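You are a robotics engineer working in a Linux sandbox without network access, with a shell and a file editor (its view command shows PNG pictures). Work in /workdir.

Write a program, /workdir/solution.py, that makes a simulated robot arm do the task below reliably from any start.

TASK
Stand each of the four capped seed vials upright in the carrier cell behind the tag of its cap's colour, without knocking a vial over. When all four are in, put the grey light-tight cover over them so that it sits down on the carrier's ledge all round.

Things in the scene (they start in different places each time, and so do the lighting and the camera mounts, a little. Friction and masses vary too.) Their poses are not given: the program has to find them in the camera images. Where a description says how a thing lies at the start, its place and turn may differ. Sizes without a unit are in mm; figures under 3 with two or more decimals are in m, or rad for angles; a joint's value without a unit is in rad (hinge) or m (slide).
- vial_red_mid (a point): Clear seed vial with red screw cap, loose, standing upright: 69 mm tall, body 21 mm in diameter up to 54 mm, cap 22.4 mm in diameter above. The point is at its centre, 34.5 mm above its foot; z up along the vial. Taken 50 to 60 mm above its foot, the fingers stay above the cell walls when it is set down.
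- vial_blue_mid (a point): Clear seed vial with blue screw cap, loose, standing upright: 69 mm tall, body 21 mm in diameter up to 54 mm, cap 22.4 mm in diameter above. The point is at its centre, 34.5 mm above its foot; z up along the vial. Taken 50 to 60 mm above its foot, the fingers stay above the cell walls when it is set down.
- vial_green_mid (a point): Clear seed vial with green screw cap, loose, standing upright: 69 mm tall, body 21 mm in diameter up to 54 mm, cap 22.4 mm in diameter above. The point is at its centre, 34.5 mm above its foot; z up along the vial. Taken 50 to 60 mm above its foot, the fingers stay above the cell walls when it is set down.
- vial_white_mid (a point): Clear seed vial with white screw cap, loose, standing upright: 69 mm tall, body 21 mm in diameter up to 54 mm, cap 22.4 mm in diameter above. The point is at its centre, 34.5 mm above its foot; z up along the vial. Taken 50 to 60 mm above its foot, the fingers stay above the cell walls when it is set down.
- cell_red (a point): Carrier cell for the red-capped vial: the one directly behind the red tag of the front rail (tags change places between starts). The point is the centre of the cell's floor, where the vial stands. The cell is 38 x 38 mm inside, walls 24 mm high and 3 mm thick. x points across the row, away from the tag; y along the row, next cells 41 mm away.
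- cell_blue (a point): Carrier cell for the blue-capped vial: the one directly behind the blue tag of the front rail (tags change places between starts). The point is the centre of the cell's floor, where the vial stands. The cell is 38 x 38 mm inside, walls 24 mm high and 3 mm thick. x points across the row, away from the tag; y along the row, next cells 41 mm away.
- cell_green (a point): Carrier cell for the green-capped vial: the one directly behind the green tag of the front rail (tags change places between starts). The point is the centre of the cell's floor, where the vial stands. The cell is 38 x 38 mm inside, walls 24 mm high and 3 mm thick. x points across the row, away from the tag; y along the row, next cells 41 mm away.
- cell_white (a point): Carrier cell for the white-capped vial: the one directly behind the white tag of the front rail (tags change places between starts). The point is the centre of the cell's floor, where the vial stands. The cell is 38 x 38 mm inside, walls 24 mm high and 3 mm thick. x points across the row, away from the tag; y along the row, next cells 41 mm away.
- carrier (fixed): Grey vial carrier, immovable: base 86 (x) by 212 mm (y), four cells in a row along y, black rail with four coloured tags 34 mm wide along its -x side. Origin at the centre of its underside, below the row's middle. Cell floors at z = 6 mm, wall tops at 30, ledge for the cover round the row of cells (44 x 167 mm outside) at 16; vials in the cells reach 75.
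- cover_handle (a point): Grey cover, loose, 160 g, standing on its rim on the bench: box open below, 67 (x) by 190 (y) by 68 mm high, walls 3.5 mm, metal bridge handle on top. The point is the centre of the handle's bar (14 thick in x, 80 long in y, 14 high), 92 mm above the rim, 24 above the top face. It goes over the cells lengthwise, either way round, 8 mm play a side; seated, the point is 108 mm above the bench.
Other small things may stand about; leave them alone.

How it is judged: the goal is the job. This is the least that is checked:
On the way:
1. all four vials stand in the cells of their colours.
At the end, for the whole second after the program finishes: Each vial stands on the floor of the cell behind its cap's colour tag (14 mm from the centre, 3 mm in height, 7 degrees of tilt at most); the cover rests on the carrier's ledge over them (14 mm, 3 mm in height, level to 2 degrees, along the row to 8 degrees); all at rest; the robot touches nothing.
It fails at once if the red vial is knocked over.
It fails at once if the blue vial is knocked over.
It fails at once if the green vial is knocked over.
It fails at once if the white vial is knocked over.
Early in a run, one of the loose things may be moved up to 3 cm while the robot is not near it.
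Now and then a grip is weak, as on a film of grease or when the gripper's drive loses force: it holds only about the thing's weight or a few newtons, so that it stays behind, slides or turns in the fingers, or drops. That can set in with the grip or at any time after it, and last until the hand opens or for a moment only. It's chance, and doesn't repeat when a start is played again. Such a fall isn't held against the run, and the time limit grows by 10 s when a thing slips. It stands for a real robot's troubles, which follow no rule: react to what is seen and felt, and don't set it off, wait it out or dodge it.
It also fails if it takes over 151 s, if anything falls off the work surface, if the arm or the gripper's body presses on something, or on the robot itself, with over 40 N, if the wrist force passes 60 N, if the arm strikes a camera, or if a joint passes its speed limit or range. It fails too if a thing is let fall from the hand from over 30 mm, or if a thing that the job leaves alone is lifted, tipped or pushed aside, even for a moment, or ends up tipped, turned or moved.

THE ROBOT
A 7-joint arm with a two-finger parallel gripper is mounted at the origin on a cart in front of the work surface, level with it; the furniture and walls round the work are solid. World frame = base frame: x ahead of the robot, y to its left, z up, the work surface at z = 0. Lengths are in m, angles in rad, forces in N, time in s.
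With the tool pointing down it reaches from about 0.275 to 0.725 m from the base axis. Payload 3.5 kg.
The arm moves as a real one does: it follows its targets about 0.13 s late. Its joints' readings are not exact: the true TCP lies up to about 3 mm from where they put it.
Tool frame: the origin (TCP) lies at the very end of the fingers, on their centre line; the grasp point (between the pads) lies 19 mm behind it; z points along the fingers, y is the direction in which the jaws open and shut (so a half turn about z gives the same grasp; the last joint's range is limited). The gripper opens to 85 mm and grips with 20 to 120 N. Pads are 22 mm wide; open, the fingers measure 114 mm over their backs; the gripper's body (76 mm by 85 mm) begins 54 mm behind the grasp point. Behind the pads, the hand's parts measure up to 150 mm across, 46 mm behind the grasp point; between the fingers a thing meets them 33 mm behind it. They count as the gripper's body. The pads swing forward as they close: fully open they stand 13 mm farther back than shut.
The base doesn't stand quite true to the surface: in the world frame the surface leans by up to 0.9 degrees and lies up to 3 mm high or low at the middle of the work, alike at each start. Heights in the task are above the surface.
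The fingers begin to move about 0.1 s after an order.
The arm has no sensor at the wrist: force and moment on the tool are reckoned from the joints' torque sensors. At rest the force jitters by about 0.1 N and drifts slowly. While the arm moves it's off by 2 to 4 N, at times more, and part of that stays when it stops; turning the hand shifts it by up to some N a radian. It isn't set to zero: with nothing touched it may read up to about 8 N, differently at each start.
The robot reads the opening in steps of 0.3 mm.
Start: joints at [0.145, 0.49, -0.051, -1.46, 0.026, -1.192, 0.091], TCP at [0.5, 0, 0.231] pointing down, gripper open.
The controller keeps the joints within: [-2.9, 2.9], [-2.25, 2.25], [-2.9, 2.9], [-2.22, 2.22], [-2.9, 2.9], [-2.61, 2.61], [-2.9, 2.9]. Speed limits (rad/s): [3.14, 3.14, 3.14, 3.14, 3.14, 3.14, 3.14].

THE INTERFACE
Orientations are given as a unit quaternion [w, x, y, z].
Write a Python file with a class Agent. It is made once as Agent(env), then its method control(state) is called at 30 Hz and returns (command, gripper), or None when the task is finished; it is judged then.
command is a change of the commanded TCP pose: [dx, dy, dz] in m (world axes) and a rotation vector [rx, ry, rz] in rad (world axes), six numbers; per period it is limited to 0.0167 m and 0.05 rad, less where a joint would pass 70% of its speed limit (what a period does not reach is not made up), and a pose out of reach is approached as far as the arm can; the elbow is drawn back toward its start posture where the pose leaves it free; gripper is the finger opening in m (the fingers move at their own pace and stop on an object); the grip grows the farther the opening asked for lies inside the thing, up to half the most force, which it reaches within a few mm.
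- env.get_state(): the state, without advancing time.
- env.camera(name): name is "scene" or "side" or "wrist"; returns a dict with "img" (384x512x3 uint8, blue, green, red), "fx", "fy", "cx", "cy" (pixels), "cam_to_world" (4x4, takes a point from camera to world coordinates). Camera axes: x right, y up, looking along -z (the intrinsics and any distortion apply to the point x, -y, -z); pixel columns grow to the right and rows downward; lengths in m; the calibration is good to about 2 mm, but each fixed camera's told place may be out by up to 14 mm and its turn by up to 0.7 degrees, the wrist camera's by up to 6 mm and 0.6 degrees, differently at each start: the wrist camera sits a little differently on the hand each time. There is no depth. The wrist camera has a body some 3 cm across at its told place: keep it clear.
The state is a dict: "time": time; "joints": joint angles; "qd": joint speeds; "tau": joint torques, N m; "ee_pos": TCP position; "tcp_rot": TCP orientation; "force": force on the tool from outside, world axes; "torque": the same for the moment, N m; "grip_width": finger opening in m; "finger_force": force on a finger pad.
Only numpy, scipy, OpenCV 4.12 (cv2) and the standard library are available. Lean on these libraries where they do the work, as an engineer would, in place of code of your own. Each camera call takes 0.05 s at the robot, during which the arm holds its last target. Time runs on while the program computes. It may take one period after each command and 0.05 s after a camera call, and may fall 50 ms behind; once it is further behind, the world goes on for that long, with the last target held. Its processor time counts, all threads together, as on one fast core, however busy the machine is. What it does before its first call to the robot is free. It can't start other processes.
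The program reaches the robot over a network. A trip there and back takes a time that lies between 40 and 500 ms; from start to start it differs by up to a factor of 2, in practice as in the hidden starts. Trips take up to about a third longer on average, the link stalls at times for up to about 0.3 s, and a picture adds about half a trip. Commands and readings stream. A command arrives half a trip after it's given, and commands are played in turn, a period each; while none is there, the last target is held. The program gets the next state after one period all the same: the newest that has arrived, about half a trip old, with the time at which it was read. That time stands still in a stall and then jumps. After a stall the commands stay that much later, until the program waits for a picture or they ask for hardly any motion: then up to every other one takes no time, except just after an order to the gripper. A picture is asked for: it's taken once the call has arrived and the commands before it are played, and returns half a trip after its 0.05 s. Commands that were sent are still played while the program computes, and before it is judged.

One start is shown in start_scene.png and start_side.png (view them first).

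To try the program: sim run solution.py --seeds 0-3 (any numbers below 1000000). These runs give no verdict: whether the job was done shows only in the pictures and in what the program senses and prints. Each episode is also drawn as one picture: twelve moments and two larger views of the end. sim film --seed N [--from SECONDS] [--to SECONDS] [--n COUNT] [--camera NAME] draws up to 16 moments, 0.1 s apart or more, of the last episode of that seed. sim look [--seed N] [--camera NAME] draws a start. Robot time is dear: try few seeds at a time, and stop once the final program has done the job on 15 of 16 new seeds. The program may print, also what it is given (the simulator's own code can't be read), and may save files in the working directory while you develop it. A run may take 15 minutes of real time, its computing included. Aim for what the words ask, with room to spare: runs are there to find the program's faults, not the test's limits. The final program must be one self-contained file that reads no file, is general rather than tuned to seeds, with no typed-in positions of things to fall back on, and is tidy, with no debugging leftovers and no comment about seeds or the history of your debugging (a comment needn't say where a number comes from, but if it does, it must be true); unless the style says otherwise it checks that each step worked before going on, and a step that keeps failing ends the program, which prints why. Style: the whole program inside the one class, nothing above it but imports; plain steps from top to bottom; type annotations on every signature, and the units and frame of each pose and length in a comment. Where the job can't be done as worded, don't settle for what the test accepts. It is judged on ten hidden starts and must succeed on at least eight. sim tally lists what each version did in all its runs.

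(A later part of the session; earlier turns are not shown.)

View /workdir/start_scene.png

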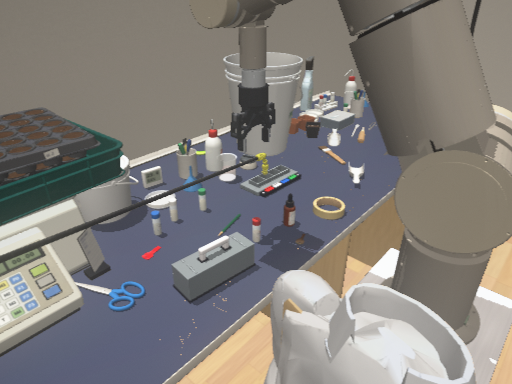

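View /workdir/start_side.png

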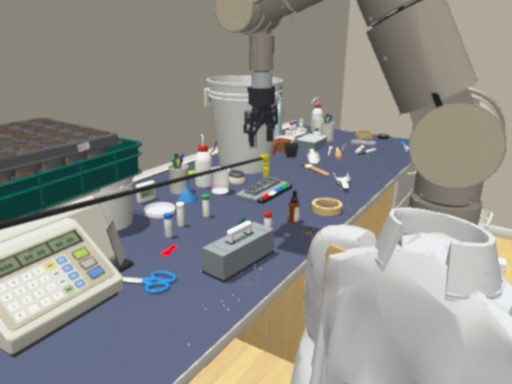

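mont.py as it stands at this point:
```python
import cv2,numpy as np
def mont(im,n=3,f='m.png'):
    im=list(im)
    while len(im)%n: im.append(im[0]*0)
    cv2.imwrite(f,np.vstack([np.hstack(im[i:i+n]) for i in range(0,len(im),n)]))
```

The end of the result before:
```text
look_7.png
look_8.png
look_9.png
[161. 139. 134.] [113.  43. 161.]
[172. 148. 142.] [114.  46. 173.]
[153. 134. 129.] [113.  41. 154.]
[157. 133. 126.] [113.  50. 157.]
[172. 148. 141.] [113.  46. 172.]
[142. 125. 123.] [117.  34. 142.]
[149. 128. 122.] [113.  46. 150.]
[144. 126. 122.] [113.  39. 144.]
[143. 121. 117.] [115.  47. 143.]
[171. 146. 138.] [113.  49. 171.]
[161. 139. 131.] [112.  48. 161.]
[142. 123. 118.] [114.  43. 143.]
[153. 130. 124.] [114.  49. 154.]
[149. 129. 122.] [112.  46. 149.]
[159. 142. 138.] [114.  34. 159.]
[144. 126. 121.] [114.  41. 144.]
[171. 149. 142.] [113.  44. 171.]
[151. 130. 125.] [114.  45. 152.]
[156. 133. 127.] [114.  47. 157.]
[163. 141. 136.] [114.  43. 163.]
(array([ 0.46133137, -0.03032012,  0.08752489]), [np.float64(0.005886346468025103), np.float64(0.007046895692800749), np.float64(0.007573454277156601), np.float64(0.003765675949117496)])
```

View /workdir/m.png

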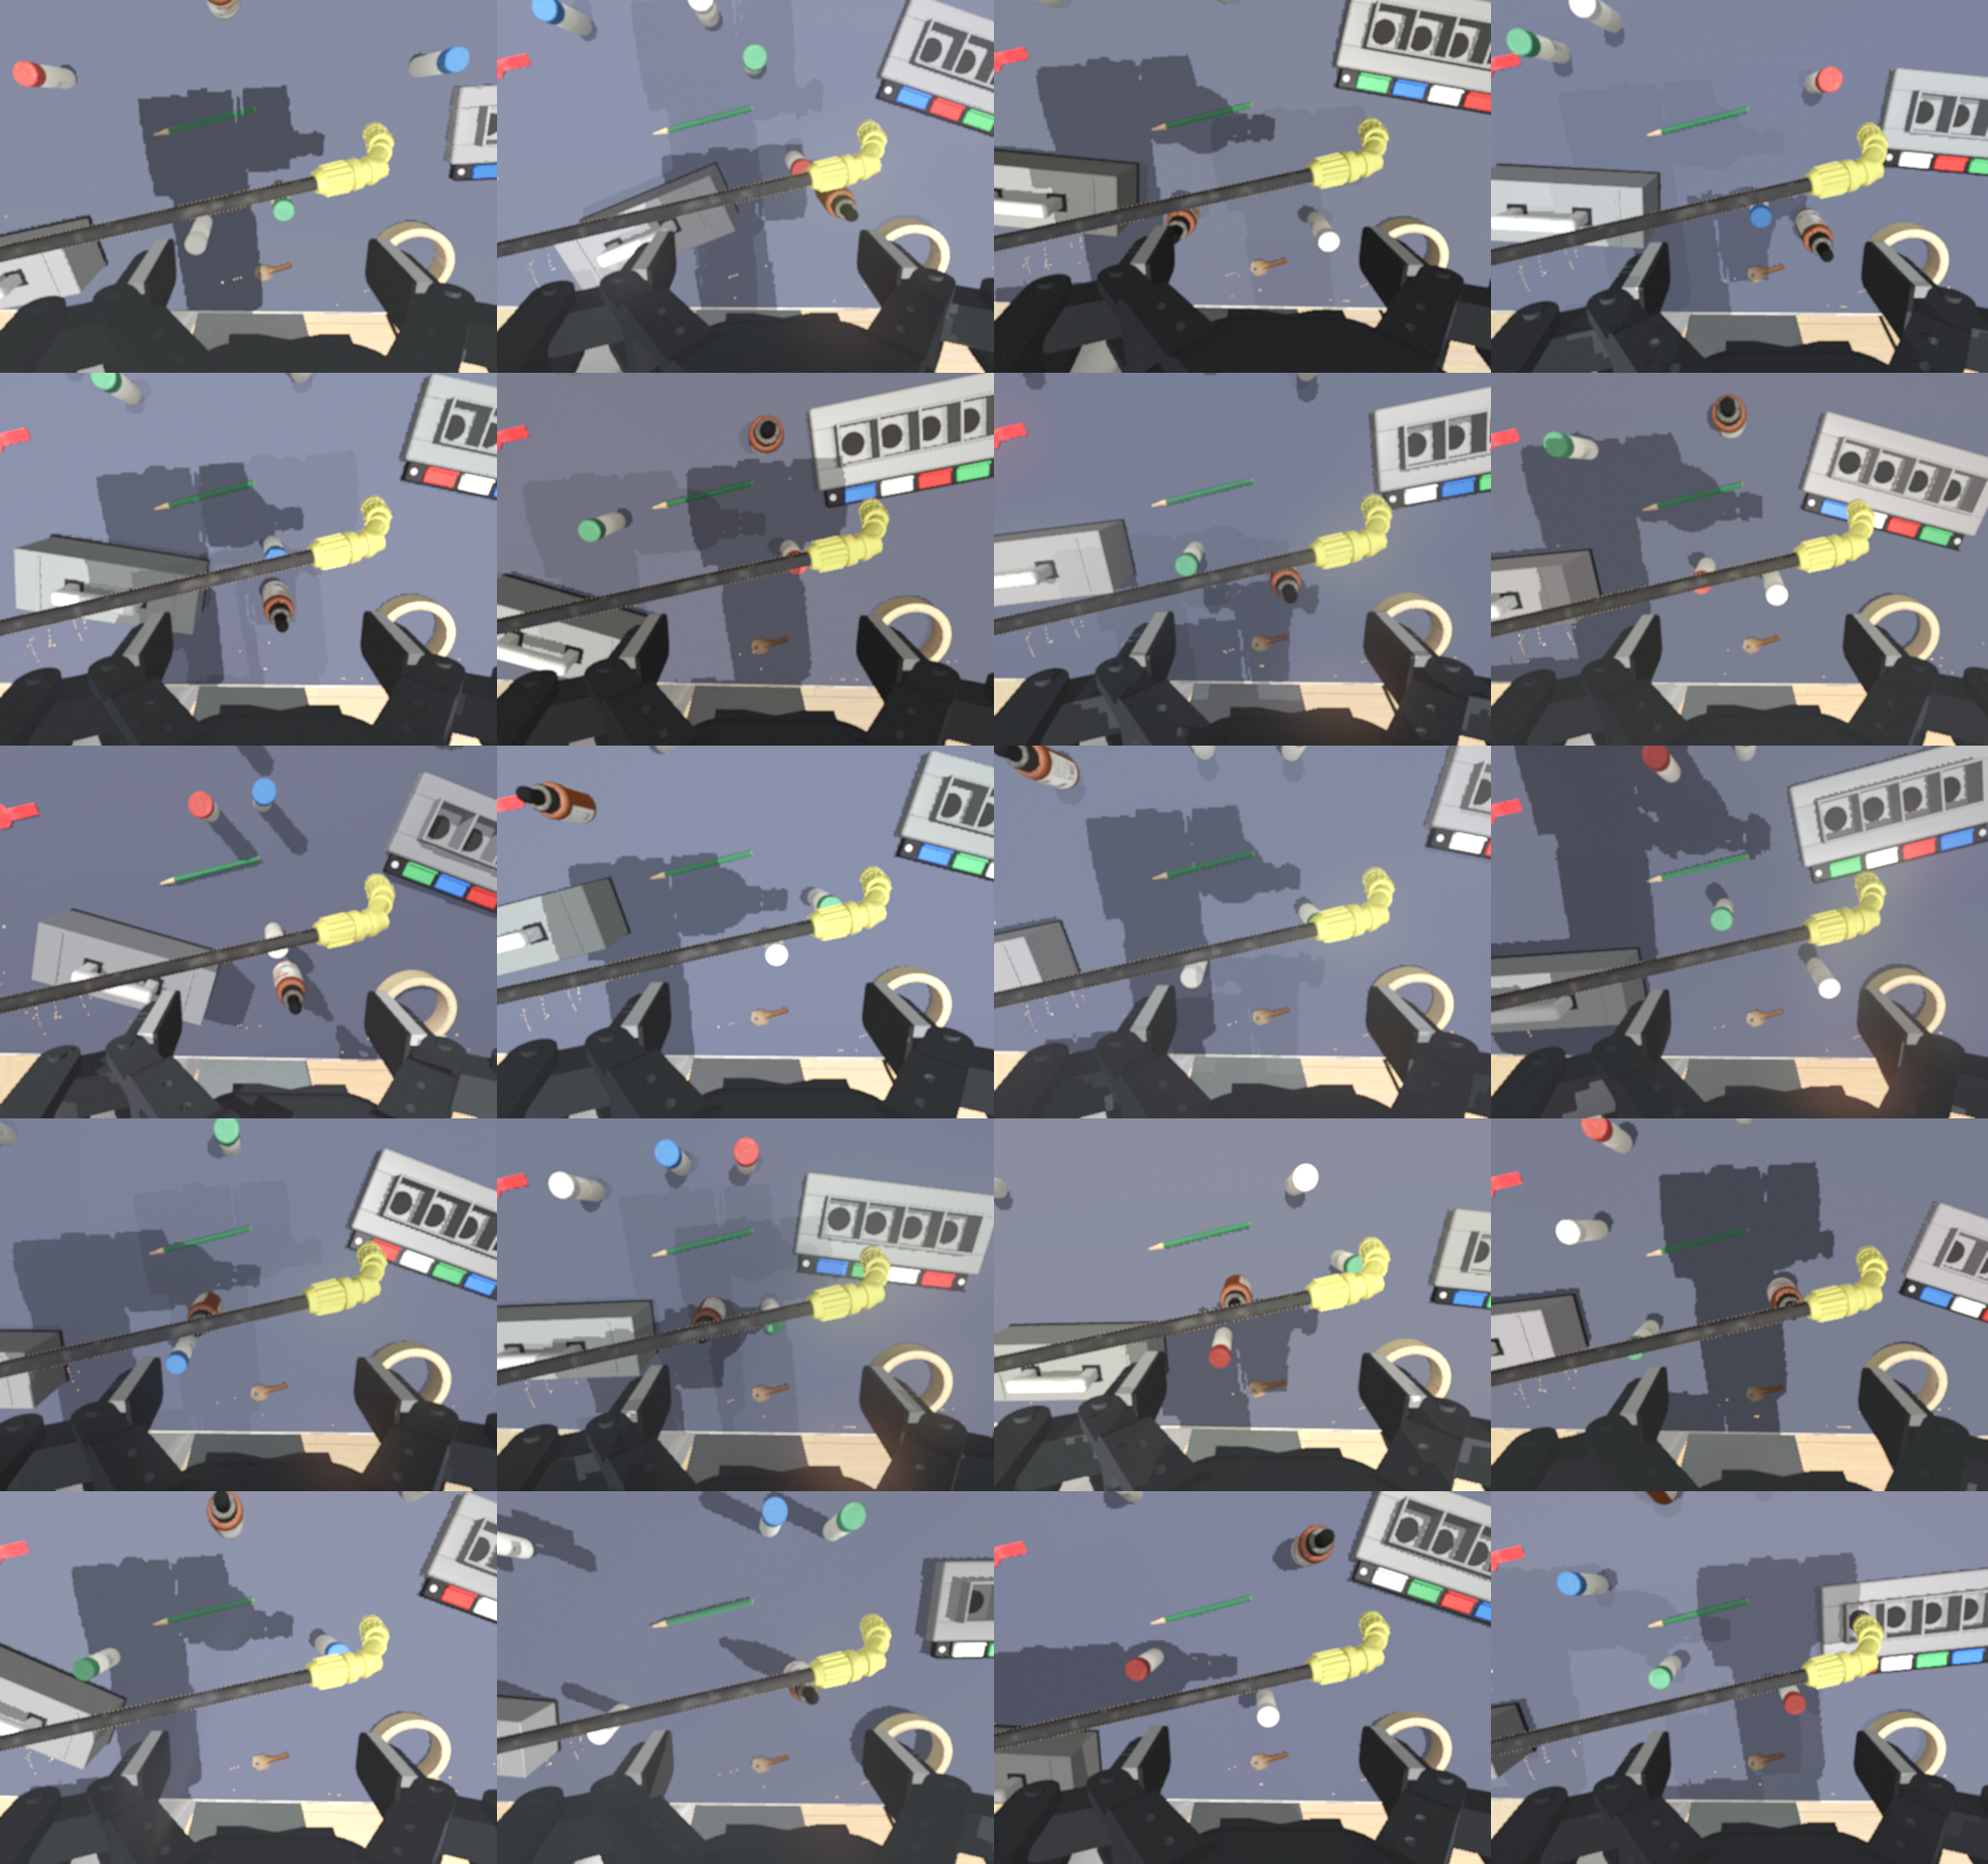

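```bash
cd /workdir; cat > solution.py <<'E'
from typing import Any, Callable, Generator, Optional

import cv2
import numpy as np
from scipy.optimize import least_squares
from scipy.spatial.transform import Rotation


class Agent:
    """Stands four vials in the cells of their colours and puts the cover over them.

    Lengths are in m, angles in rad, forces in N and times in s. Points and poses are in the
    world frame unless a comment names another. A pose is a 4x4 matrix from a thing's own frame,
    whose origin is the middle of its underside. A view is a wrist picture with its intrinsics
    and the tool's pose. The steps are generators that yield one command per period.
    """

    Steps = Generator[tuple[np.ndarray, float], None, Any]
    # Maps the camera's place to points of a thing's visible edges and the edges' directions,
    # all in the thing's frame. Seen from above, an edge has the thing's inside on its left.
    Outline = Callable[[np.ndarray], tuple[np.ndarray, np.ndarray]]

    COLOURS = ("red", "green", "blue", "white")
    TRIES = 4
    PERIOD = 1 / 30

    # Robot; m, along the tool's axes where not a world position.
    START = (0.5, 0.0, 0.231)  # commanded TCP at the start, world
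    PAD_DEPTH = 0.019  # from the grasp point to the TCP
    WIDE = 0.085  # opening that leaves the camera the widest view
    AJAR = 0.044  # opening round a vial or the handle

    # Vial; m, vial frame.
    VIAL_HEIGHT, BODY_HEIGHT = 0.069, 0.054
    CAP_RADIUS, BODY_RADIUS = 0.0112, 0.0105
    VIAL_GRASP = 0.056  # height of the grasp point

    # Carrier; m, carrier frame. Tags and floor discs are as measured in wrist pictures.
    CELL_Y = (-0.0615, -0.0205, 0.0205, 0.0615)
    CELL_HALF, FLOOR, LEDGE, WALL_TOP = 0.019, 0.006, 0.016, 0.030
    TAG_X, TAG_Z, TAG_HALF = -0.0528, 0.014, (0.0086, 0.018)
    DISC_RADIUS = 0.0123

    # Cover; m, cover frame.
    COVER_HALF, COVER_HEIGHT = (0.0335, 0.095), 0.068
    BAR_HALF, BAR_TOP = (0.007, 0.040), 0.099
    COVER_GRASP = 0.096  # height of the grasp point

    CARRY = 0.118  # world height of a carried thing's underside, m
    GRID = 0.002  # side of a pixel in top views of the bench, m
    # Box searched for things: least and greatest (x, y), m, world.
    BENCH = np.array([[0.26, -0.50], [0.80, 0.52]])

    def __init__(self, env: Any) -> None:
        self.env = env
        self.state = env.get_state()
        self.position = np.array(self.START)  # commanded TCP
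        self.yaw = 0.0  # commanded turn of the hand about world z
        self.pitch = 0.0  # commanded lean of the hand about its jaw axis, 0 is straight down
        self.opening = self.WIDE  # commanded, m
        self.held_width = 0.0  # opening read on the thing in the hand, m; 0 without one
        self.mount = np.eye(4)  # camera to tool
        self.carrier = np.eye(4)
        self.cover = np.eye(4)
        self.vials: dict[str, np.ndarray] = {}  # last known poses
        self.cells: dict[str, np.ndarray] = {}  # centres of the cells' floors
        self.steps = self.job()

    def control(self, state: dict) -> Optional[tuple[np.ndarray, float]]:
        self.state = state
        try:
            return next(self.steps, None)
        except RuntimeError as reason:
            print(f"Stopped at {state['time']:.1f} s: {reason}")
            return None

    # ---------------------------------------------------------------- the job

    def job(self) -> Steps:
        yield from self.measure_carrier()
        yield from self.survey_bench()
        for colour in self.COLOURS:
            yield from self.until_done(f"{colour} vial", self.load_vial, colour)
        yield from self.until_done("cover", self.put_cover_on)
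        print(f"Done at {self.state['time']:.1f} s: four vials in their cells, cover seated.")

    def until_done(self, name: str, step: Callable[..., Steps], *arguments: str) -> Steps:
        """Repeats a step, which returns what went wrong or None, a few times at most."""
        for _ in range(self.TRIES):
            trouble = yield from step(*arguments)
            if trouble is None:
                return
            print(f"{self.state['time']:.1f} s, {name}: {trouble}")
        raise RuntimeError(f"{name} failed {self.TRIES} times, lastly: {trouble}")

    def measure_carrier(self) -> Steps:
        """Finds the carrier and its cells, and calibrates the camera's mount on it."""
        told = self.env.camera("wrist")["cam_to_world"]
        self.mount = np.linalg.inv(self.tool_pose(self.env.get_state())) @ told
        self.told_mount = self.mount.copy()

        yield from self.move((0.58, -0.19, 0.30))
        views = [(yield from self.look())]
        rough = self.find_carrier(views, self.BENCH * [[1, 1], [1, 0.2]])

        # Opposite turns and a lean of the hand tell the mount's errors from the carrier's place.
        along = self.heading(rough)
        for yaw, pitch in ((along - np.pi / 2, 0.0), (along, 0.3), (along + np.pi / 2, 0.0)):
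            aim = self.apply(rough, np.array([-0.025, 0.0, 0.0]))
            yield from self.move(self.viewpoint(aim, 0.31, yaw, pitch), yaw, pitch)
            views.append((yield from self.look()))

        marks = []
        for view in views:
            pose = self.find_carrier([view], self.box(rough, 0.14), along)
            pose, _ = self.fit(self.carrier_outline, [view], pose, 0.01, 0.01)
            marks.append(self.mark_edges(self.carrier_outline, view, pose, 2.0))
        self.carrier, self.mount = self.solve(marks, rough, 0.004, 0.01, free_mount=True)
        support = self.support(self.carrier_outline, views, self.carrier)
        if np.median(support) < 0.6:
            raise RuntimeError("the carrier was not recognised")

        tags = np.array([[self.TAG_X, y, self.TAG_Z] for y in self.CELL_Y])
        votes = [self.colour_at(views, colour, self.apply(self.carrier, tags))
                 for colour in self.COLOURS]
        places = np.argmax(votes, axis=1)
        if len(set(places)) < 4 or np.max(votes, axis=1).min() < 0.4:
            raise RuntimeError("the tags' colours could not be read")
        for colour, place in zip(self.COLOURS, places):
            floor = np.array([0.0, self.CELL_Y[place], self.FLOOR])  # carrier frame
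            self.cells[colour] = self.apply(self.carrier, floor)

    def survey_bench(self) -> Steps:
        """Finds the vials and the cover roughly, from a round of high views."""
        views = []
        for x, y in ((0.61, -0.06), (0.58, 0.17), (0.46, 0.31), (0.40, 0.17), (0.46, -0.02)):
            yield from self.move((x, y, 0.34), np.pi / 2)
            views.append((yield from self.look()))
        self.cover = self.find_cover(views, self.BENCH)
        for colour in self.COLOURS:
            self.vials[colour], score = self.find_vial(views, colour, self.BENCH)
            if score < 0.25:
                raise RuntimeError(f"the {colour} vial was not found")

    def load_vial(self, colour: str) -> Steps:
        """Takes one vial to its cell. Returns what went wrong, or None."""
        views = yield from self.inspect_vial(colour)
        if views is None:
            return "not seen standing where it was"
        foot = self.vials[colour][:3, 3]
        row_yaw = self.heading(self.carrier) + np.pi / 2  # jaws across the row
        to_tcp = self.VIAL_GRASP - self.PAD_DEPTH  # height of the TCP over the foot, m

        self.opening = self.AJAR
        yield from self.move((*foot[:2], 0.125), self.freest_yaw(views, foot, row_yaw))
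        yield from self.move(foot + (0, 0, to_tcp), speed=0.13)
        if not (yield from self.grasp(2 * self.CAP_RADIUS)):
            yield from self.release()
            return "the fingers did not close on it"

        cell = self.cells[colour]
        yield from self.move((*foot[:2], self.CARRY + to_tcp), speed=0.16)
        yield from self.move((*cell[:2], self.CARRY + to_tcp), row_yaw, speed=0.22)
        yield from self.move(cell + (0, 0, to_tcp + 0.036), speed=0.14)
        view = yield from self.look()
        if not self.holding():
            yield from self.release()
            return "it slipped out of the fingers"

        hang = self.vial_in_hand(view, colour)  # from the TCP to the foot
        yield from self.set_down(cell - hang)
        yield from self.release()
        self.vials[colour] = self.pose(cell)
        yield from self.move(self.viewpoint(cell, 0.30, row_yaw))
        view = yield from self.look()
        if not self.stands_in_cell([view], colour):
            return "it does not stand in its cell"
        return None

    def inspect_vial(self, colour: str) -> Steps:
        """Measures a standing vial from two sides. Returns the views, or None if not seen."""
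        views = []
        for side in (-0.05, 0.05, -0.09, 0.09):  # camera's offset across the hand, m
            foot = self.vials[colour][:3, 3]
            yaw = np.pi / 2
            aim = foot + (min(side, 0.71 - foot[0]), 0, 0)
            yield from self.move(self.viewpoint(aim, 0.31, yaw), yaw)
            views.append((yield from self.look()))
            if len(views) < 2:
                continue
            pose, score = self.find_vial(views, colour, self.box(self.vials[colour], 0.07))
            pose, support = self.fit(self.vial_outline, views, pose, 0.004, 0.005)
            if score > 0.25 and np.sort(support)[-2] > 0.5:
                self.vials[colour] = pose
                return views
        return None

    def stands_in_cell(self, views: list[dict], colour: str) -> bool:
        """Whether the cap is seen over the middle of its cell, at a standing vial's height."""
        cell = self.cells[colour]
        pose, score = self.find_vial(views, colour, self.box(self.pose(cell), 0.04))
        return score > 0.2 and np.linalg.norm(pose[:2, 3] - cell[:2]) < 0.011

    def put_cover_on(self) -> Steps:
        """Takes the cover to the carrier. Returns what went wrong, or None."""
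        if not (yield from self.inspect_cover()):
            return "not seen standing on its rim"
        rim = self.cover[:3, 3]
        to_tcp = self.COVER_GRASP - self.PAD_DEPTH  # height of the TCP over the rim, m

        self.opening = self.AJAR
        yield from self.move(rim + (0, 0, 0.135), self.heading(self.cover) + np.pi / 2)
        yield from self.move(rim + (0, 0, to_tcp), speed=0.08)
        if not (yield from self.grasp(2 * self.BAR_HALF[0], squeeze=0.008)):
            yield from self.release()
            return "the fingers did not close on the handle"

        seat = self.apply(self.carrier, np.array([0.0, 0.0, self.LEDGE]))
        row_yaw = self.heading(self.carrier) + np.pi / 2
        yield from self.move((*rim[:2], self.CARRY + to_tcp), speed=0.12)
        yield from self.move((*seat[:2], self.CARRY + to_tcp), row_yaw, speed=0.2)
        yield from self.move(seat + (0, 0, to_tcp + 0.07), speed=0.08)
        view = yield from self.look()
        if not self.holding():
            yield from self.release()
            return "it slipped out of the fingers"

        yield from self.set_down(seat + (0, 0, to_tcp))
        yield from self.release()
        self.cover = self.pose(seat, self.heading(self.carrier))
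        if not (yield from self.inspect_cover()):
            return "not seen after it was set down"
        offset = self.cover[:3, 3] - seat
        if np.linalg.norm(offset[:2]) > 0.012 or abs(offset[2]) > 0.005:
            return "it does not sit on the ledge"
        return None

    def inspect_cover(self) -> Steps:
        """Measures the cover from two sides. Returns whether it was seen."""
        views = []
        for side in (-0.06, 0.06, 0.0, 0.11):  # camera's offset across the cover, m
            aim = self.apply(self.cover, np.array([side, 0.0, 0.0]))
            yaw = self.heading(self.cover) + np.pi / 2
            yield from self.move(self.viewpoint(aim, 0.42, yaw), yaw)
            views.append((yield from self.look()))
            if len(views) < 2:
                continue
            pose = self.find_cover(views, self.box(self.cover, 0.16), self.cover[2, 3])
            pose, support = self.fit(self.cover_outline, views, pose, 0.01, 0.02)
            if np.sort(support)[-2] > 0.5:
                self.cover = pose
                return True
        return False

    # ---------------------------------------------------------------- motion

    def move(self, target: Any, yaw: Optional[float] = None, pitch: float = 0.0,
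             speed: float = 0.28) -> Steps:
        """Moves the TCP smoothly along a line at a mean speed in m/s; stops if the load is lost."""
        start = np.array([*self.position, self.yaw, self.pitch])
        way = np.array([*target, self.yaw if yaw is None else yaw, pitch]) - start
        length = np.linalg.norm(way[:3])
        duration = max(length / speed, np.linalg.norm(way[3:]) / 0.95, 2.0 * np.sqrt(length), 0.2)
        for phase in np.linspace(0, 1, int(np.ceil(duration / self.PERIOD)) + 1)[1:]:
            if self.held_width and not self.holding():
                return
            step = start + way * phase**2 * (3 - 2 * phase)
            turn = self.attitude(*step[3:]) * self.attitude(self.yaw, self.pitch).inv()
            command = np.r_[step[:3] - self.position, turn.as_rotvec()]
            self.position, self.yaw, self.pitch = step[:3], step[3], step[4]
            yield command, self.opening

    def wait(self, duration: float) -> Steps:
        for _ in range(round(duration / self.PERIOD)):
            yield np.zeros(6), self.opening

    def arrive(self) -> Steps:
        """Waits until the readings show the TCP at its target. Returns whether it got there."""
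        for _ in range(60):
            if np.linalg.norm(self.state["ee_pos"] - self.position) < 0.0012:
                return True
            yield from self.wait(self.PERIOD)
        return False

    def grasp(self, width: float, squeeze: float = 0.003) -> Steps:
        """Closes on a thing of the given width, m. Returns whether it is between the pads."""
        yield from self.arrive()
        for self.opening in np.linspace(self.opening, width - squeeze, 14):
            yield from self.wait(self.PERIOD)
        for _ in range(60):
            yield from self.wait(self.PERIOD)
            if self.state["grip_width"] < width + 0.002:
                break
        yield from self.wait(0.3)
        reading = self.state["grip_width"]
        if abs(reading - width) < 0.002:
            self.held_width = reading
        return self.holding()

    def holding(self) -> bool:
        return self.held_width > 0 and self.state["grip_width"] > self.opening + 0.0008

    def set_down(self, target: np.ndarray) -> Steps:
        """Lowers the TCP to where the load should touch, feeling for the last millimetres."""
        yield from self.move(target + (0, 0, 0.004), pitch=self.pitch, speed=0.05)
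        yield from self.arrive()
        free = self.state["force"][2]
        for _ in range(120):
            if self.state["force"][2] - free > 5.0 or self.position[2] < target[2] - 0.004:
                break
            # The target never runs far ahead of the late readings, which bounds the push.
            drop = 0.0003 if self.state["ee_pos"][2] - self.position[2] < 0.0018 else 0.0
            self.position = self.position - (0, 0, drop)
            yield np.array([0, 0, -drop, 0, 0, 0]), self.opening

    def release(self) -> Steps:
        """Opens the fingers and draws the hand straight up, clear of everything."""
        self.held_width = 0.0
        for self.opening in np.linspace(self.opening, self.AJAR, 10):
            yield from self.wait(self.PERIOD)
        for _ in range(60):
            if self.state["grip_width"] > self.AJAR - 0.01:
                break
            yield from self.wait(self.PERIOD)
        else:
            raise RuntimeError("the fingers do not open")
        yield from self.move((*self.position[:2], max(self.position[2] + 0.02, 0.14)), speed=0.2)
        self.opening = self.WIDE

    def viewpoint(self, aim: np.ndarray, distance: float, yaw: float,
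                  pitch: float = 0.0) -> np.ndarray:
        """The TCP position that puts a point in the clear middle of the picture."""
        seen_at = self.mount[:3, 3] + (-0.11 * distance, 0, distance)  # tool frame
        return aim - self.attitude(yaw, pitch).apply(seen_at)

    def freest_yaw(self, views: list[dict], foot: np.ndarray, wanted: float) -> float:
        """The turn of the hand that keeps the fingers farthest from a vial's neighbours."""
        area = self.box(self.pose(foot), 0.1)
        taken, _ = self.vote(views, "not bench", area, foot[2] + 0.055)
        taken = cv2.erode((taken > 0.75).astype(np.uint8), np.ones((3, 3), np.uint8))
        spots = np.argwhere(taken)[:, ::-1] * self.GRID + area[0] - foot[:2]  # from the vial
        spots = spots[np.linalg.norm(spots, axis=1) > 0.02]
        yaws = np.arctan2(foot[1], foot[0]) + np.radians(np.arange(-50, 140, 5))
        ahead = np.abs(spots @ [np.cos(yaws), np.sin(yaws)])
        across = np.abs(spots @ [-np.sin(yaws), np.cos(yaws)])
        gaps = np.hypot(np.maximum(ahead - 0.015, 0), np.maximum(across - 0.055, 0))
        return yaws[np.argmax(gaps.min(axis=0, initial=0.025) - 0.002 * np.abs(yaws - wanted))]

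    # ---------------------------------------------------------------- finding things

    def look(self) -> Steps:
        """Lets the arm come to rest and returns a view."""
        yield from self.wait(0.3)
        view = dict(self.env.camera("wrist"))
        view["tool"] = view["cam_to_world"] @ np.linalg.inv(self.told_mount)
        view["clear"] = self.clear_of_hand(view)
        yield from self.wait(self.PERIOD)
        return view

    def clear_of_hand(self, view: dict) -> np.ndarray:
        """Mask of the pixels that the hand does not hide."""
        half = (self.held_width or self.opening) / 2 - 0.002
        # Edge of the hand along its camera side, tool frame.
        side = np.array([[0.011, half, 0.002 - 0.15 * half], [0.011, half, -0.045]])
        edge = np.vstack([side * (1, -1, 1), side[::-1]])
        pixels = self.project(view, self.apply(view["tool"], edge))
        pixels = pixels if pixels[0, 0] < pixels[-1, 0] else pixels[::-1]
        height, width = view["img"].shape[:2]
        hand = [*pixels, (width, pixels[-1, 1]), (width, height), (0, height), (0, pixels[0, 1])]
        return cv2.fillPoly(np.ones((height, width), np.float32), [np.int32(hand)], 0)

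    def colour_mask(self, view: dict, colour: str) -> np.ndarray:
        """How much each pixel, from 0 to 1, has a cap's colour or is "not bench"."""
        if colour not in view:
            hsv = cv2.cvtColor(view["img"], cv2.COLOR_BGR2HSV)
            hue, saturation, value = cv2.split(hsv.astype(np.float32))
            if colour == "white":
                mask = np.clip((value - 120) / 70, 0, 1) * np.clip((36 - saturation) / 16, 0, 1)
            elif colour == "not bench":
                mask = (np.abs(hue - 114) > 9) | (saturation < 22) | (saturation > 95)
            else:
                centre, least = {"red": (0, 80), "green": (70, 55), "blue": (106, 85)}[colour]
                off_hue = np.abs((hue - centre + 90) % 180 - 90)
                mask = (off_hue < (6 if colour == "red" else 14)) & (saturation > least) & (value > 80)
            view[colour] = mask.astype(np.float32)
        return view[colour]

    def colour_at(self, views: list[dict], colour: str, points: np.ndarray) -> np.ndarray:
        """Share of the views in which each point has the colour."""
        return np.mean([self.sample(self.colour_mask(view, colour), self.project(view, points))
                        for view in views], axis=0)

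    def top_view(self, view: dict, image: np.ndarray, area: np.ndarray, z: float) -> np.ndarray:
        """Redraws an image on the level plane at height z: columns along x, rows along y."""
        size = np.round((area[1] - area[0]) / self.GRID).astype(int) + 1
        corners = np.float32([[0, 0], [1, 0], [1, 1], [0, 1]]) * 50 + size // 2
        pixels = self.project(view, np.c_[area[0] + corners * self.GRID, np.full(4, z)])
        warp = cv2.getPerspectiveTransform(np.float32(corners), np.float32(pixels))
        return cv2.warpPerspective(image, warp, tuple(size),
                                   flags=cv2.INTER_LINEAR | cv2.WARP_INVERSE_MAP)

    def vote(self, views: list[dict], colour: str, area: np.ndarray,
             z: float) -> tuple[np.ndarray, np.ndarray]:
        """Top views of a colour's mean over the views, and of how many views see each spot."""
        total = sum(self.top_view(view, self.colour_mask(view, colour) * view["clear"], area, z)
                    for view in views)
        count = sum(self.top_view(view, view["clear"], area, z) for view in views)
        return total / np.maximum(count, 1), count

    def find_vial(self, views: list[dict], colour: str,
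                  area: np.ndarray) -> tuple[np.ndarray, float]:
        """Rough pose of the best standing vial in an area, and its score from 0 to 1."""
        bench = self.carrier[2, 3]
        share, count = self.vote(views, colour, area, bench + self.VIAL_HEIGHT - 0.003)
        radius = np.hypot(*np.mgrid[-11:12, -11:12]) * self.GRID
        disc, ring = radius < self.CAP_RADIUS, (radius > 0.014) & (radius < 0.021)
        score = cv2.filter2D(share, -1, disc / disc.sum() - ring / ring.sum())
        score *= np.clip(count / min(len(views), 2.5), 0, 1) ** 2
        for other, pose in self.vials.items():
            if other != colour:  # its pale body must not pass for a white cap
                spot = np.int32((pose[:2, 3] - area[0]) / self.GRID)
                cv2.circle(score, tuple(spot.tolist()), 4, 0, -1)
        _, best, _, spot = cv2.minMaxLoc(score)
        return self.pose((*(area[0] + np.array(spot) * self.GRID), bench)), best

    def find_carrier(self, views: list[dict], area: np.ndarray,
                     yaw: Optional[float] = None) -> np.ndarray:
        points, directions = self.carrier_outline(np.array([-0.05, 0.0, 10.0]))
        yaws = np.radians(np.arange(-75, 76, 3)) if yaw is None else yaw + np.radians([-2, 0, 2])
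        return self.find_outline(views, area, points, directions, 0.0, 0.011, yaws)

    def find_cover(self, views: list[dict], area: np.ndarray, rim: float = 0.0) -> np.ndarray:
        points, directions = self.rectangle((0, 0, self.COVER_HEIGHT), self.COVER_HALF, 0.002)
        yaws = np.radians(np.arange(-90, 90, 3))
        return self.find_outline(views, area, points, directions, rim, self.COVER_HEIGHT, yaws)

    def find_outline(self, views: list[dict], area: np.ndarray, points: np.ndarray,
                     directions: np.ndarray, base: float, height: float,
                     yaws: np.ndarray) -> np.ndarray:
        """Rough pose of a level outline that lies at a height over a thing's base."""
        # Edges are matched by their doubled angles, so either side may be the brighter one.
        field, count = 0.0, 0.0
        for view in views:
            top = self.top_view(view, view["img"].astype(np.float32), area, base + height)
            clear = cv2.erode(self.top_view(view, view["clear"], area, base + height), None)
            slope = (cv2.Sobel(top, -1, 1, 0) + 1j * cv2.Sobel(top, -1, 0, 1)) / 8
            edges = (slope**2).mean(axis=2)
            field = field + clear * edges / (np.abs(edges) + 25)
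            count = count + clear
        field = field / np.maximum(count, min(len(views), 2))
        field = cv2.GaussianBlur(np.float32(np.dstack([field.real, field.imag])), (0, 0), 1)

        half = int(np.linalg.norm(points[:, :2], axis=1).max() / self.GRID) + 2
        field = cv2.copyMakeBorder(field, half, half, half, half, cv2.BORDER_CONSTANT)
        found = []
        for yaw in yaws:
            turn = np.exp(1j * yaw)
            places = (points[:, 0] + 1j * points[:, 1]) * turn / self.GRID + half * (1 + 1j)
            normals = -((directions[:, 0] + 1j * directions[:, 1]) * turn) ** 2
            template = np.zeros((2 * half + 1, 2 * half + 1, 2), np.float32)
            rows, columns = np.int32(np.round([places.imag, places.real]))
            np.add.at(template, (rows, columns), np.c_[normals.real, normals.imag])
            _, best, _, spot = cv2.minMaxLoc(cv2.matchTemplate(field, template, cv2.TM_CCORR))
            found.append((best, yaw, spot))
        _, yaw, spot = max(found)
        return self.pose((*(area[0] + np.array(spot) * self.GRID), base), yaw)

    def vial_in_hand(self, view: dict, colour: str) -> np.ndarray:
        """The way from the TCP to the foot of the held vial."""
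        return np.array([0, 0, self.PAD_DEPTH - self.VIAL_GRASP])

    # ---------------------------------------------------------------- fitting outlines

    def fit(self, outline: Outline, views: list[dict], rough: np.ndarray, height_spread: float,
            tilt_spread: float) -> tuple[np.ndarray, np.ndarray]:
        """Refines a pose on the pictures' edges. Also returns each view's support."""
        pose = rough
        for reach in (5.0, 3.0, 2.0):  # pixels
            marks = [self.mark_edges(outline, view, pose, reach) for view in views]
            pose, _ = self.solve(marks, rough, height_spread, tilt_spread)
        return pose, self.support(outline, views, pose)

    def mark_edges(self, outline: Outline, view: dict, pose: np.ndarray, reach: float) -> dict:
        """Looks across an outline, so many pixels each way, for the picture's edges."""
        eye = (np.linalg.inv(pose) @ view["tool"] @ self.mount)[:3, 3]
        points, directions = outline(eye)
        pixels = self.project(view, self.apply(pose, points))
        along = self.project(view, self.apply(pose, points + 1e-4 * directions)) - pixels
        outward = along[:, ::-1] * (-1, 1) / np.linalg.norm(along, axis=1, keepdims=True)
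        steps = np.arange(-reach - 1, reach + 1.1, 0.25)
        lines = pixels[:, None] + steps[:, None] * outward[:, None]
        profiles = self.sample(view["img"].astype(np.float32), lines)
        change = profiles[:, :-8] - profiles[:, 8:]  # over two pixels
        if outline == self.carrier_outline:  # its edges lie close, but all are brighter inside
            contrast = change.max(axis=2) * (change.mean(axis=2) > 0)
        else:
            contrast = np.linalg.norm(change, axis=2)
        peak = contrast.argmax(axis=1)
        visible = self.sample(view["clear"], lines).min(axis=1) > 0.99
        found = visible & (contrast.max(axis=1) > 12) & (peak > 0) & (peak < change.shape[1] - 1)
        shifts = steps[peak + 4][found]
        return {"view": view, "points": points[found], "outward": outward[found],
                "pixels": pixels[found] + shifts[:, None] * outward[found],
                "support": np.sum(np.abs(shifts) < 1.3) / max(visible.sum(), len(points) / 2)}

    def support(self, outline: Outline, views: list[dict], pose: np.ndarray) -> np.ndarray:
        """Share of the outline, in each view, that lies on an edge."""
        return np.array([self.mark_edges(outline, view, pose, 2.0)["support"] for view in views])

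    def solve(self, marks: list[dict], rough: np.ndarray, height_spread: float,
              tilt_spread: float, free_mount: bool = False) -> tuple[np.ndarray, np.ndarray]:
        """The pose and the camera mount that best explain the marked edges."""
        # Expected errors of the rough pose and of the mount: three shifts and three turns each.
        spread = np.array([0.02, 0.02, height_spread, tilt_spread, tilt_spread, 0.1]
                          + ([0.003] * 3 + [0.006] * 3) * free_mount)

        def corrected(change: np.ndarray) -> tuple[np.ndarray, np.ndarray]:
            change = change * spread
            mount = self.nudge(self.mount, change[6:]) if free_mount else self.mount
            return self.nudge(rough, change[:6]), mount

        def errors(change: np.ndarray) -> np.ndarray:
            pose, mount = corrected(change)
            gaps = [(self.project(mark["view"], self.apply(pose, mark["points"]), mount)
                     - mark["pixels"]) * mark["outward"] for mark in marks]
            return np.r_[np.vstack(gaps).sum(axis=1), change]

        best = least_squares(errors, np.zeros(len(spread)), loss="soft_l1", f_scale=0.5,
                             ftol=1e-4, max_nfev=25)
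        return corrected(best.x)

    def carrier_outline(self, eye: np.ndarray) -> tuple[np.ndarray, np.ndarray]:
        """The tags, and the rims of the dark discs on the cells' floors where walls let see."""
        parts = []
        for y in self.CELL_Y:
            points, directions = self.rectangle((self.TAG_X, y, self.TAG_Z), self.TAG_HALF, 0.005)
            seen = (directions[:, 1] < 0.5) | (eye[0] < self.TAG_X)  # the ledge hides one side
            parts.append((points[seen], directions[seen]))
            points, directions = self.circle(self.DISC_RADIUS, self.FLOOR, 16)
            points = points + (0, y, 0)
            at_wall = points + (eye - points) * (self.WALL_TOP - self.FLOOR) / (eye[2] - self.FLOOR)
            seen = np.abs(at_wall[:, :2] - (0, y)).max(axis=1) < self.CELL_HALF - 0.001
            parts.append((points[seen], -directions[seen]))
        return self.join(parts)

    def cover_outline(self, eye: np.ndarray) -> tuple[np.ndarray, np.ndarray]:
        """The top face's border, and the rim where it is in sight."""
        points, directions = self.rectangle((0, 0, 0), self.COVER_HALF, 0.006)
        seen = np.cross(directions, eye - points)[:, 2] < -0.02
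        top = self.rectangle((0, 0, self.COVER_HEIGHT), self.COVER_HALF, 0.004)
        return self.join([top])

    def vial_outline(self, eye: np.ndarray) -> tuple[np.ndarray, np.ndarray]:
        """The silhouette: the ends' rims and the two sides."""
        parts = []
        for radius, z, end_seen in ((self.CAP_RADIUS, self.VIAL_HEIGHT, eye[2] > self.VIAL_HEIGHT),
                                    (self.BODY_RADIUS, 0.0, eye[2] < 0)):
            points, directions = self.circle(radius, z, 40)
            side_seen = np.cross(directions, eye - points)[:, 2] < 0
            parts.append((points[side_seen != end_seen], directions[side_seen != end_seen]))
        distance = np.linalg.norm(eye[:2])
        if distance > 0.04:
            for sign in (-1, 1):
                angle = np.arctan2(eye[1], eye[0]) + sign * np.arccos(self.BODY_RADIUS / distance)
                z = np.linspace(0.004, self.BODY_HEIGHT - 0.006, 6)
                side = self.BODY_RADIUS * np.array([np.cos(angle), np.sin(angle), 0])
                parts.append((side + np.outer(z, (0, 0, 1)), np.tile((0, 0, sign), (6, 1))))
        return self.join(parts)

    # ---------------------------------------------------------------- geometry

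    def project(self, view: dict, points: np.ndarray,
                mount: Optional[np.ndarray] = None) -> np.ndarray:
        """Pixels (column, row) of world points."""
        camera = view["tool"] @ (self.mount if mount is None else mount)
        x, y, z = ((points - camera[:3, 3]) @ camera[:3, :3]).T
        return np.c_[view["cx"] - view["fx"] * x / z, view["cy"] + view["fy"] * y / z]

    @staticmethod
    def sample(image: np.ndarray, pixels: np.ndarray) -> np.ndarray:
        """An image's values at (column, row) pixels; 0 outside it."""
        values = cv2.remap(image, np.float32(pixels).reshape(len(pixels), -1, 2), None,
                           cv2.INTER_CUBIC)
        return values.reshape(pixels.shape[:-1] + image.shape[2:])

    @staticmethod
    def rectangle(centre: tuple, half: tuple, spacing: float) -> tuple[np.ndarray, np.ndarray]:
        """Points on a level rectangle, and its anticlockwise direction at each."""
        corners = np.array([[1, -1, 0], [1, 1, 0], [-1, 1, 0], [-1, -1, 0]]) * (*half, 0) + centre
        parts = []
        for start, end in zip(corners, np.roll(corners, -1, axis=0)):
            length = np.linalg.norm(end - start)
            points = np.linspace(start, end, round(length / spacing) + 2)[1:-1]
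            parts.append((points, np.tile((end - start) / length, (len(points), 1))))
        return Agent.join(parts)

    @staticmethod
    def circle(radius: float, z: float, count: int) -> tuple[np.ndarray, np.ndarray]:
        """Points on a circle round the z axis, and its anticlockwise direction at each."""
        angles = np.linspace(0, 2 * np.pi, count, endpoint=False)
        cos, sin, zero = np.cos(angles), np.sin(angles), np.zeros(count)
        return np.c_[radius * cos, radius * sin, zero + z], np.c_[-sin, cos, zero]

    @staticmethod
    def join(parts: list[tuple[np.ndarray, np.ndarray]]) -> tuple[np.ndarray, np.ndarray]:
        points, directions = zip(*parts)
        return np.vstack(points), np.vstack(directions)

    @staticmethod
    def attitude(yaw: float, pitch: float) -> Rotation:
        """The tool's orientation; a positive pitch leans the hand to its camera's side."""
        return Rotation.from_euler("ZYX", [yaw, pitch, np.pi])

    @staticmethod
    def tool_pose(state: dict) -> np.ndarray:
        pose = Agent.pose(state["ee_pos"])
        pose[:3, :3] = Rotation.from_quat(np.roll(state["tcp_rot"], -1)).as_matrix()
        return pose

    @staticmethod
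    def pose(origin: Any, yaw: float = 0.0) -> np.ndarray:
        """The pose of an upright thing."""
        return Agent.nudge(np.eye(4), np.array([*origin, 0.0, 0.0, yaw]))

    @staticmethod
    def nudge(pose: np.ndarray, change: np.ndarray) -> np.ndarray:
        """Shifts a pose and turns it about its origin by a rotation vector, in the outer axes."""
        moved = pose.copy()
        moved[:3, 3] += change[:3]
        moved[:3, :3] = cv2.Rodrigues(change[3:])[0] @ pose[:3, :3]
        return moved

    @staticmethod
    def apply(pose: np.ndarray, points: np.ndarray) -> np.ndarray:
        return points @ pose[:3, :3].T + pose[:3, 3]

    @staticmethod
    def heading(pose: np.ndarray) -> float:
        """The turn of a pose's x axis about world z."""
        return float(np.arctan2(pose[1, 0], pose[0, 0]))

    @staticmethod
    def box(pose: np.ndarray, half: float) -> np.ndarray:
        """Least and greatest (x, y) of a square round a pose's origin."""
        return pose[:2, 3] + np.array([[-half], [half]])
E
cat > off0.py <<'E'
import pickle,numpy as np,cv2,time
from solution import Agent
np.set_printoptions(suppress=True,precision=4,linewidth=150)
p,l=pickle.load(open('d/s0.pkl','rb'))
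class Env:
    def get_state(s): return p[0]['st']
a=Agent(Env()); a.mount=np.linalg.inv(a.tool_pose(p[1]['st']))@p[1]['cam_to_world']; a.told_mount=a.mount.copy()
for v in p:
    v['tool']=v['cam_to_world']@np.linalg.inv(a.mount); v['clear']=a.clear_of_hand(v)
t=time.time()
r=a.find_carrier([p[3]],a.BENCH*[[1,1],[1,.2]]);print(r[:3,3],a.heading(r),time.time()-t)
for S in ([3,5,11],[3,5],[3,4,5,10,11,1]):
  marks=[];a.mount=a.told_mount.copy();t=time.time()
  for i in S:
    q=a.find_carrier([p[i]],a.box(r,.14),a.heading(r));q,s=a.fit(a.carrier_outline,[p[i]],q,.01,.01);print(i,q[:3,3],s);marks.append(a.mark_edges(a.carrier_outline,p[i],q,2.))
  a.carrier,a.mount=a.solve(marks,r,.004,.01,True);print(a.carrier[:3,3],a.carrier[:3,2],a.mount[:3,3]-a.told_mount[:3,3],a.support(a.carrier_outline,[p[i] for i in S],a.carrier),time.time()-t)
V=[p[i] for i in (1,2,7,8,9,6)];t=time.time()
c=a.find_cover(V,a.BENCH);print(c[:3,3],a.heading(c),time.time()-t);c,s=a.fit(a.cover_outline,V,c,.01,.02);print(c[:3,3],a.heading(c),s)
for col in a.COLOURS:
    t=time.time();q,s=a.find_vial(V,col,a.BENCH);a.vials[col]=q;q2,su=a.fit(a.vial_outline,V,q,.004,.005);print(col,q[:3,3],s,q2[:3,3],su,time.time()-t)
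from mont import *
mont([(p[i]['img']*(.5+.5*p[i]['clear'][...,None])).astype(np.uint8) for i in (1,7)]+[cv2.cvtColor((a.colour_mask(p[7],c)*255).astype(np.uint8),8) for c in a.COLOURS+('not bench',)],3)
E
python3 off0.py
```

View /workdir/m.png

```text
[ 0.6   -0.252  0.   ] -0.3141592653589793 0.2918436527252197
3 [ 0.5996 -0.2526 -0.0003] [1.]
5 [ 0.6035 -0.2594  0.0005] [0.9808]
11 [ 0.6044 -0.2504  0.0009] [1.]
[ 0.6041 -0.255   0.0005] [-0.0133  0.0086  0.9999] [ 0.0049 -0.0028  0.0003] [1.     0.9808 1.    ] 0.09486579895019531
3 [ 0.5996 -0.2526 -0.0003] [1.]
5 [ 0.6035 -0.2594  0.0005] [0.9808]
[ 0.6052 -0.2543  0.0001] [-0.0056  0.0008  1.    ] [0.0044 0.0014 0.0001] [1.     0.9808] 0.06395936012268066
3 [ 0.5996 -0.2526 -0.0003] [1.]
4 [ 0.6026 -0.2587  0.001 ] [1.]
5 [ 0.6035 -0.2594  0.0005] [0.9808]
10 [ 0.6063 -0.2492  0.0001] [1.]
11 [ 0.6044 -0.2504  0.0009] [1.]
1 [ 0.5979 -0.2518 -0.001 ] [1.]
[ 0.6048 -0.2543  0.0001] [-0.0137  0.0118  0.9998] [ 0.004  -0.003   0.0001] [1.     1.     0.9808 1.     1.     1.    ] 0.17705345153808594
[0.386 0.23  0.   ] 0.10471975511965978 0.6753811836242676
[ 0.3844  0.2296 -0.0027] 0.13238784301502363 [0.     0.7385 1.     0.3385 0.8939 0.    ]
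red [ 0.684  -0.086   0.0001] 0.9676851034164429 [ 0.6842 -0.0869 -0.0004] [0.9808 0.9688 0.7308 1.     0.9231 0.9615] 0.05024313926696777
green [0.478  0.176  0.0001] 0.9816920161247253 [ 0.4763  0.1765 -0.0023] [0.9787 0.9808 0.9268 0.9423 0.8846 0.    ] 0.04825735092163086
blue [0.664  0.14   0.0001] 0.6052443981170654 [ 0.6654  0.1417 -0.0027] [0.1538 0.0385 0.9231 0.9615 0.9231 0.    ] 0.053958892822265625
white [0.704  0.078  0.0001] 0.8357410430908203 [ 0.7043  0.0771 -0.0016] [0.9615 1.     1.     1.     1.     0.    ] 0.042960405349731445
```

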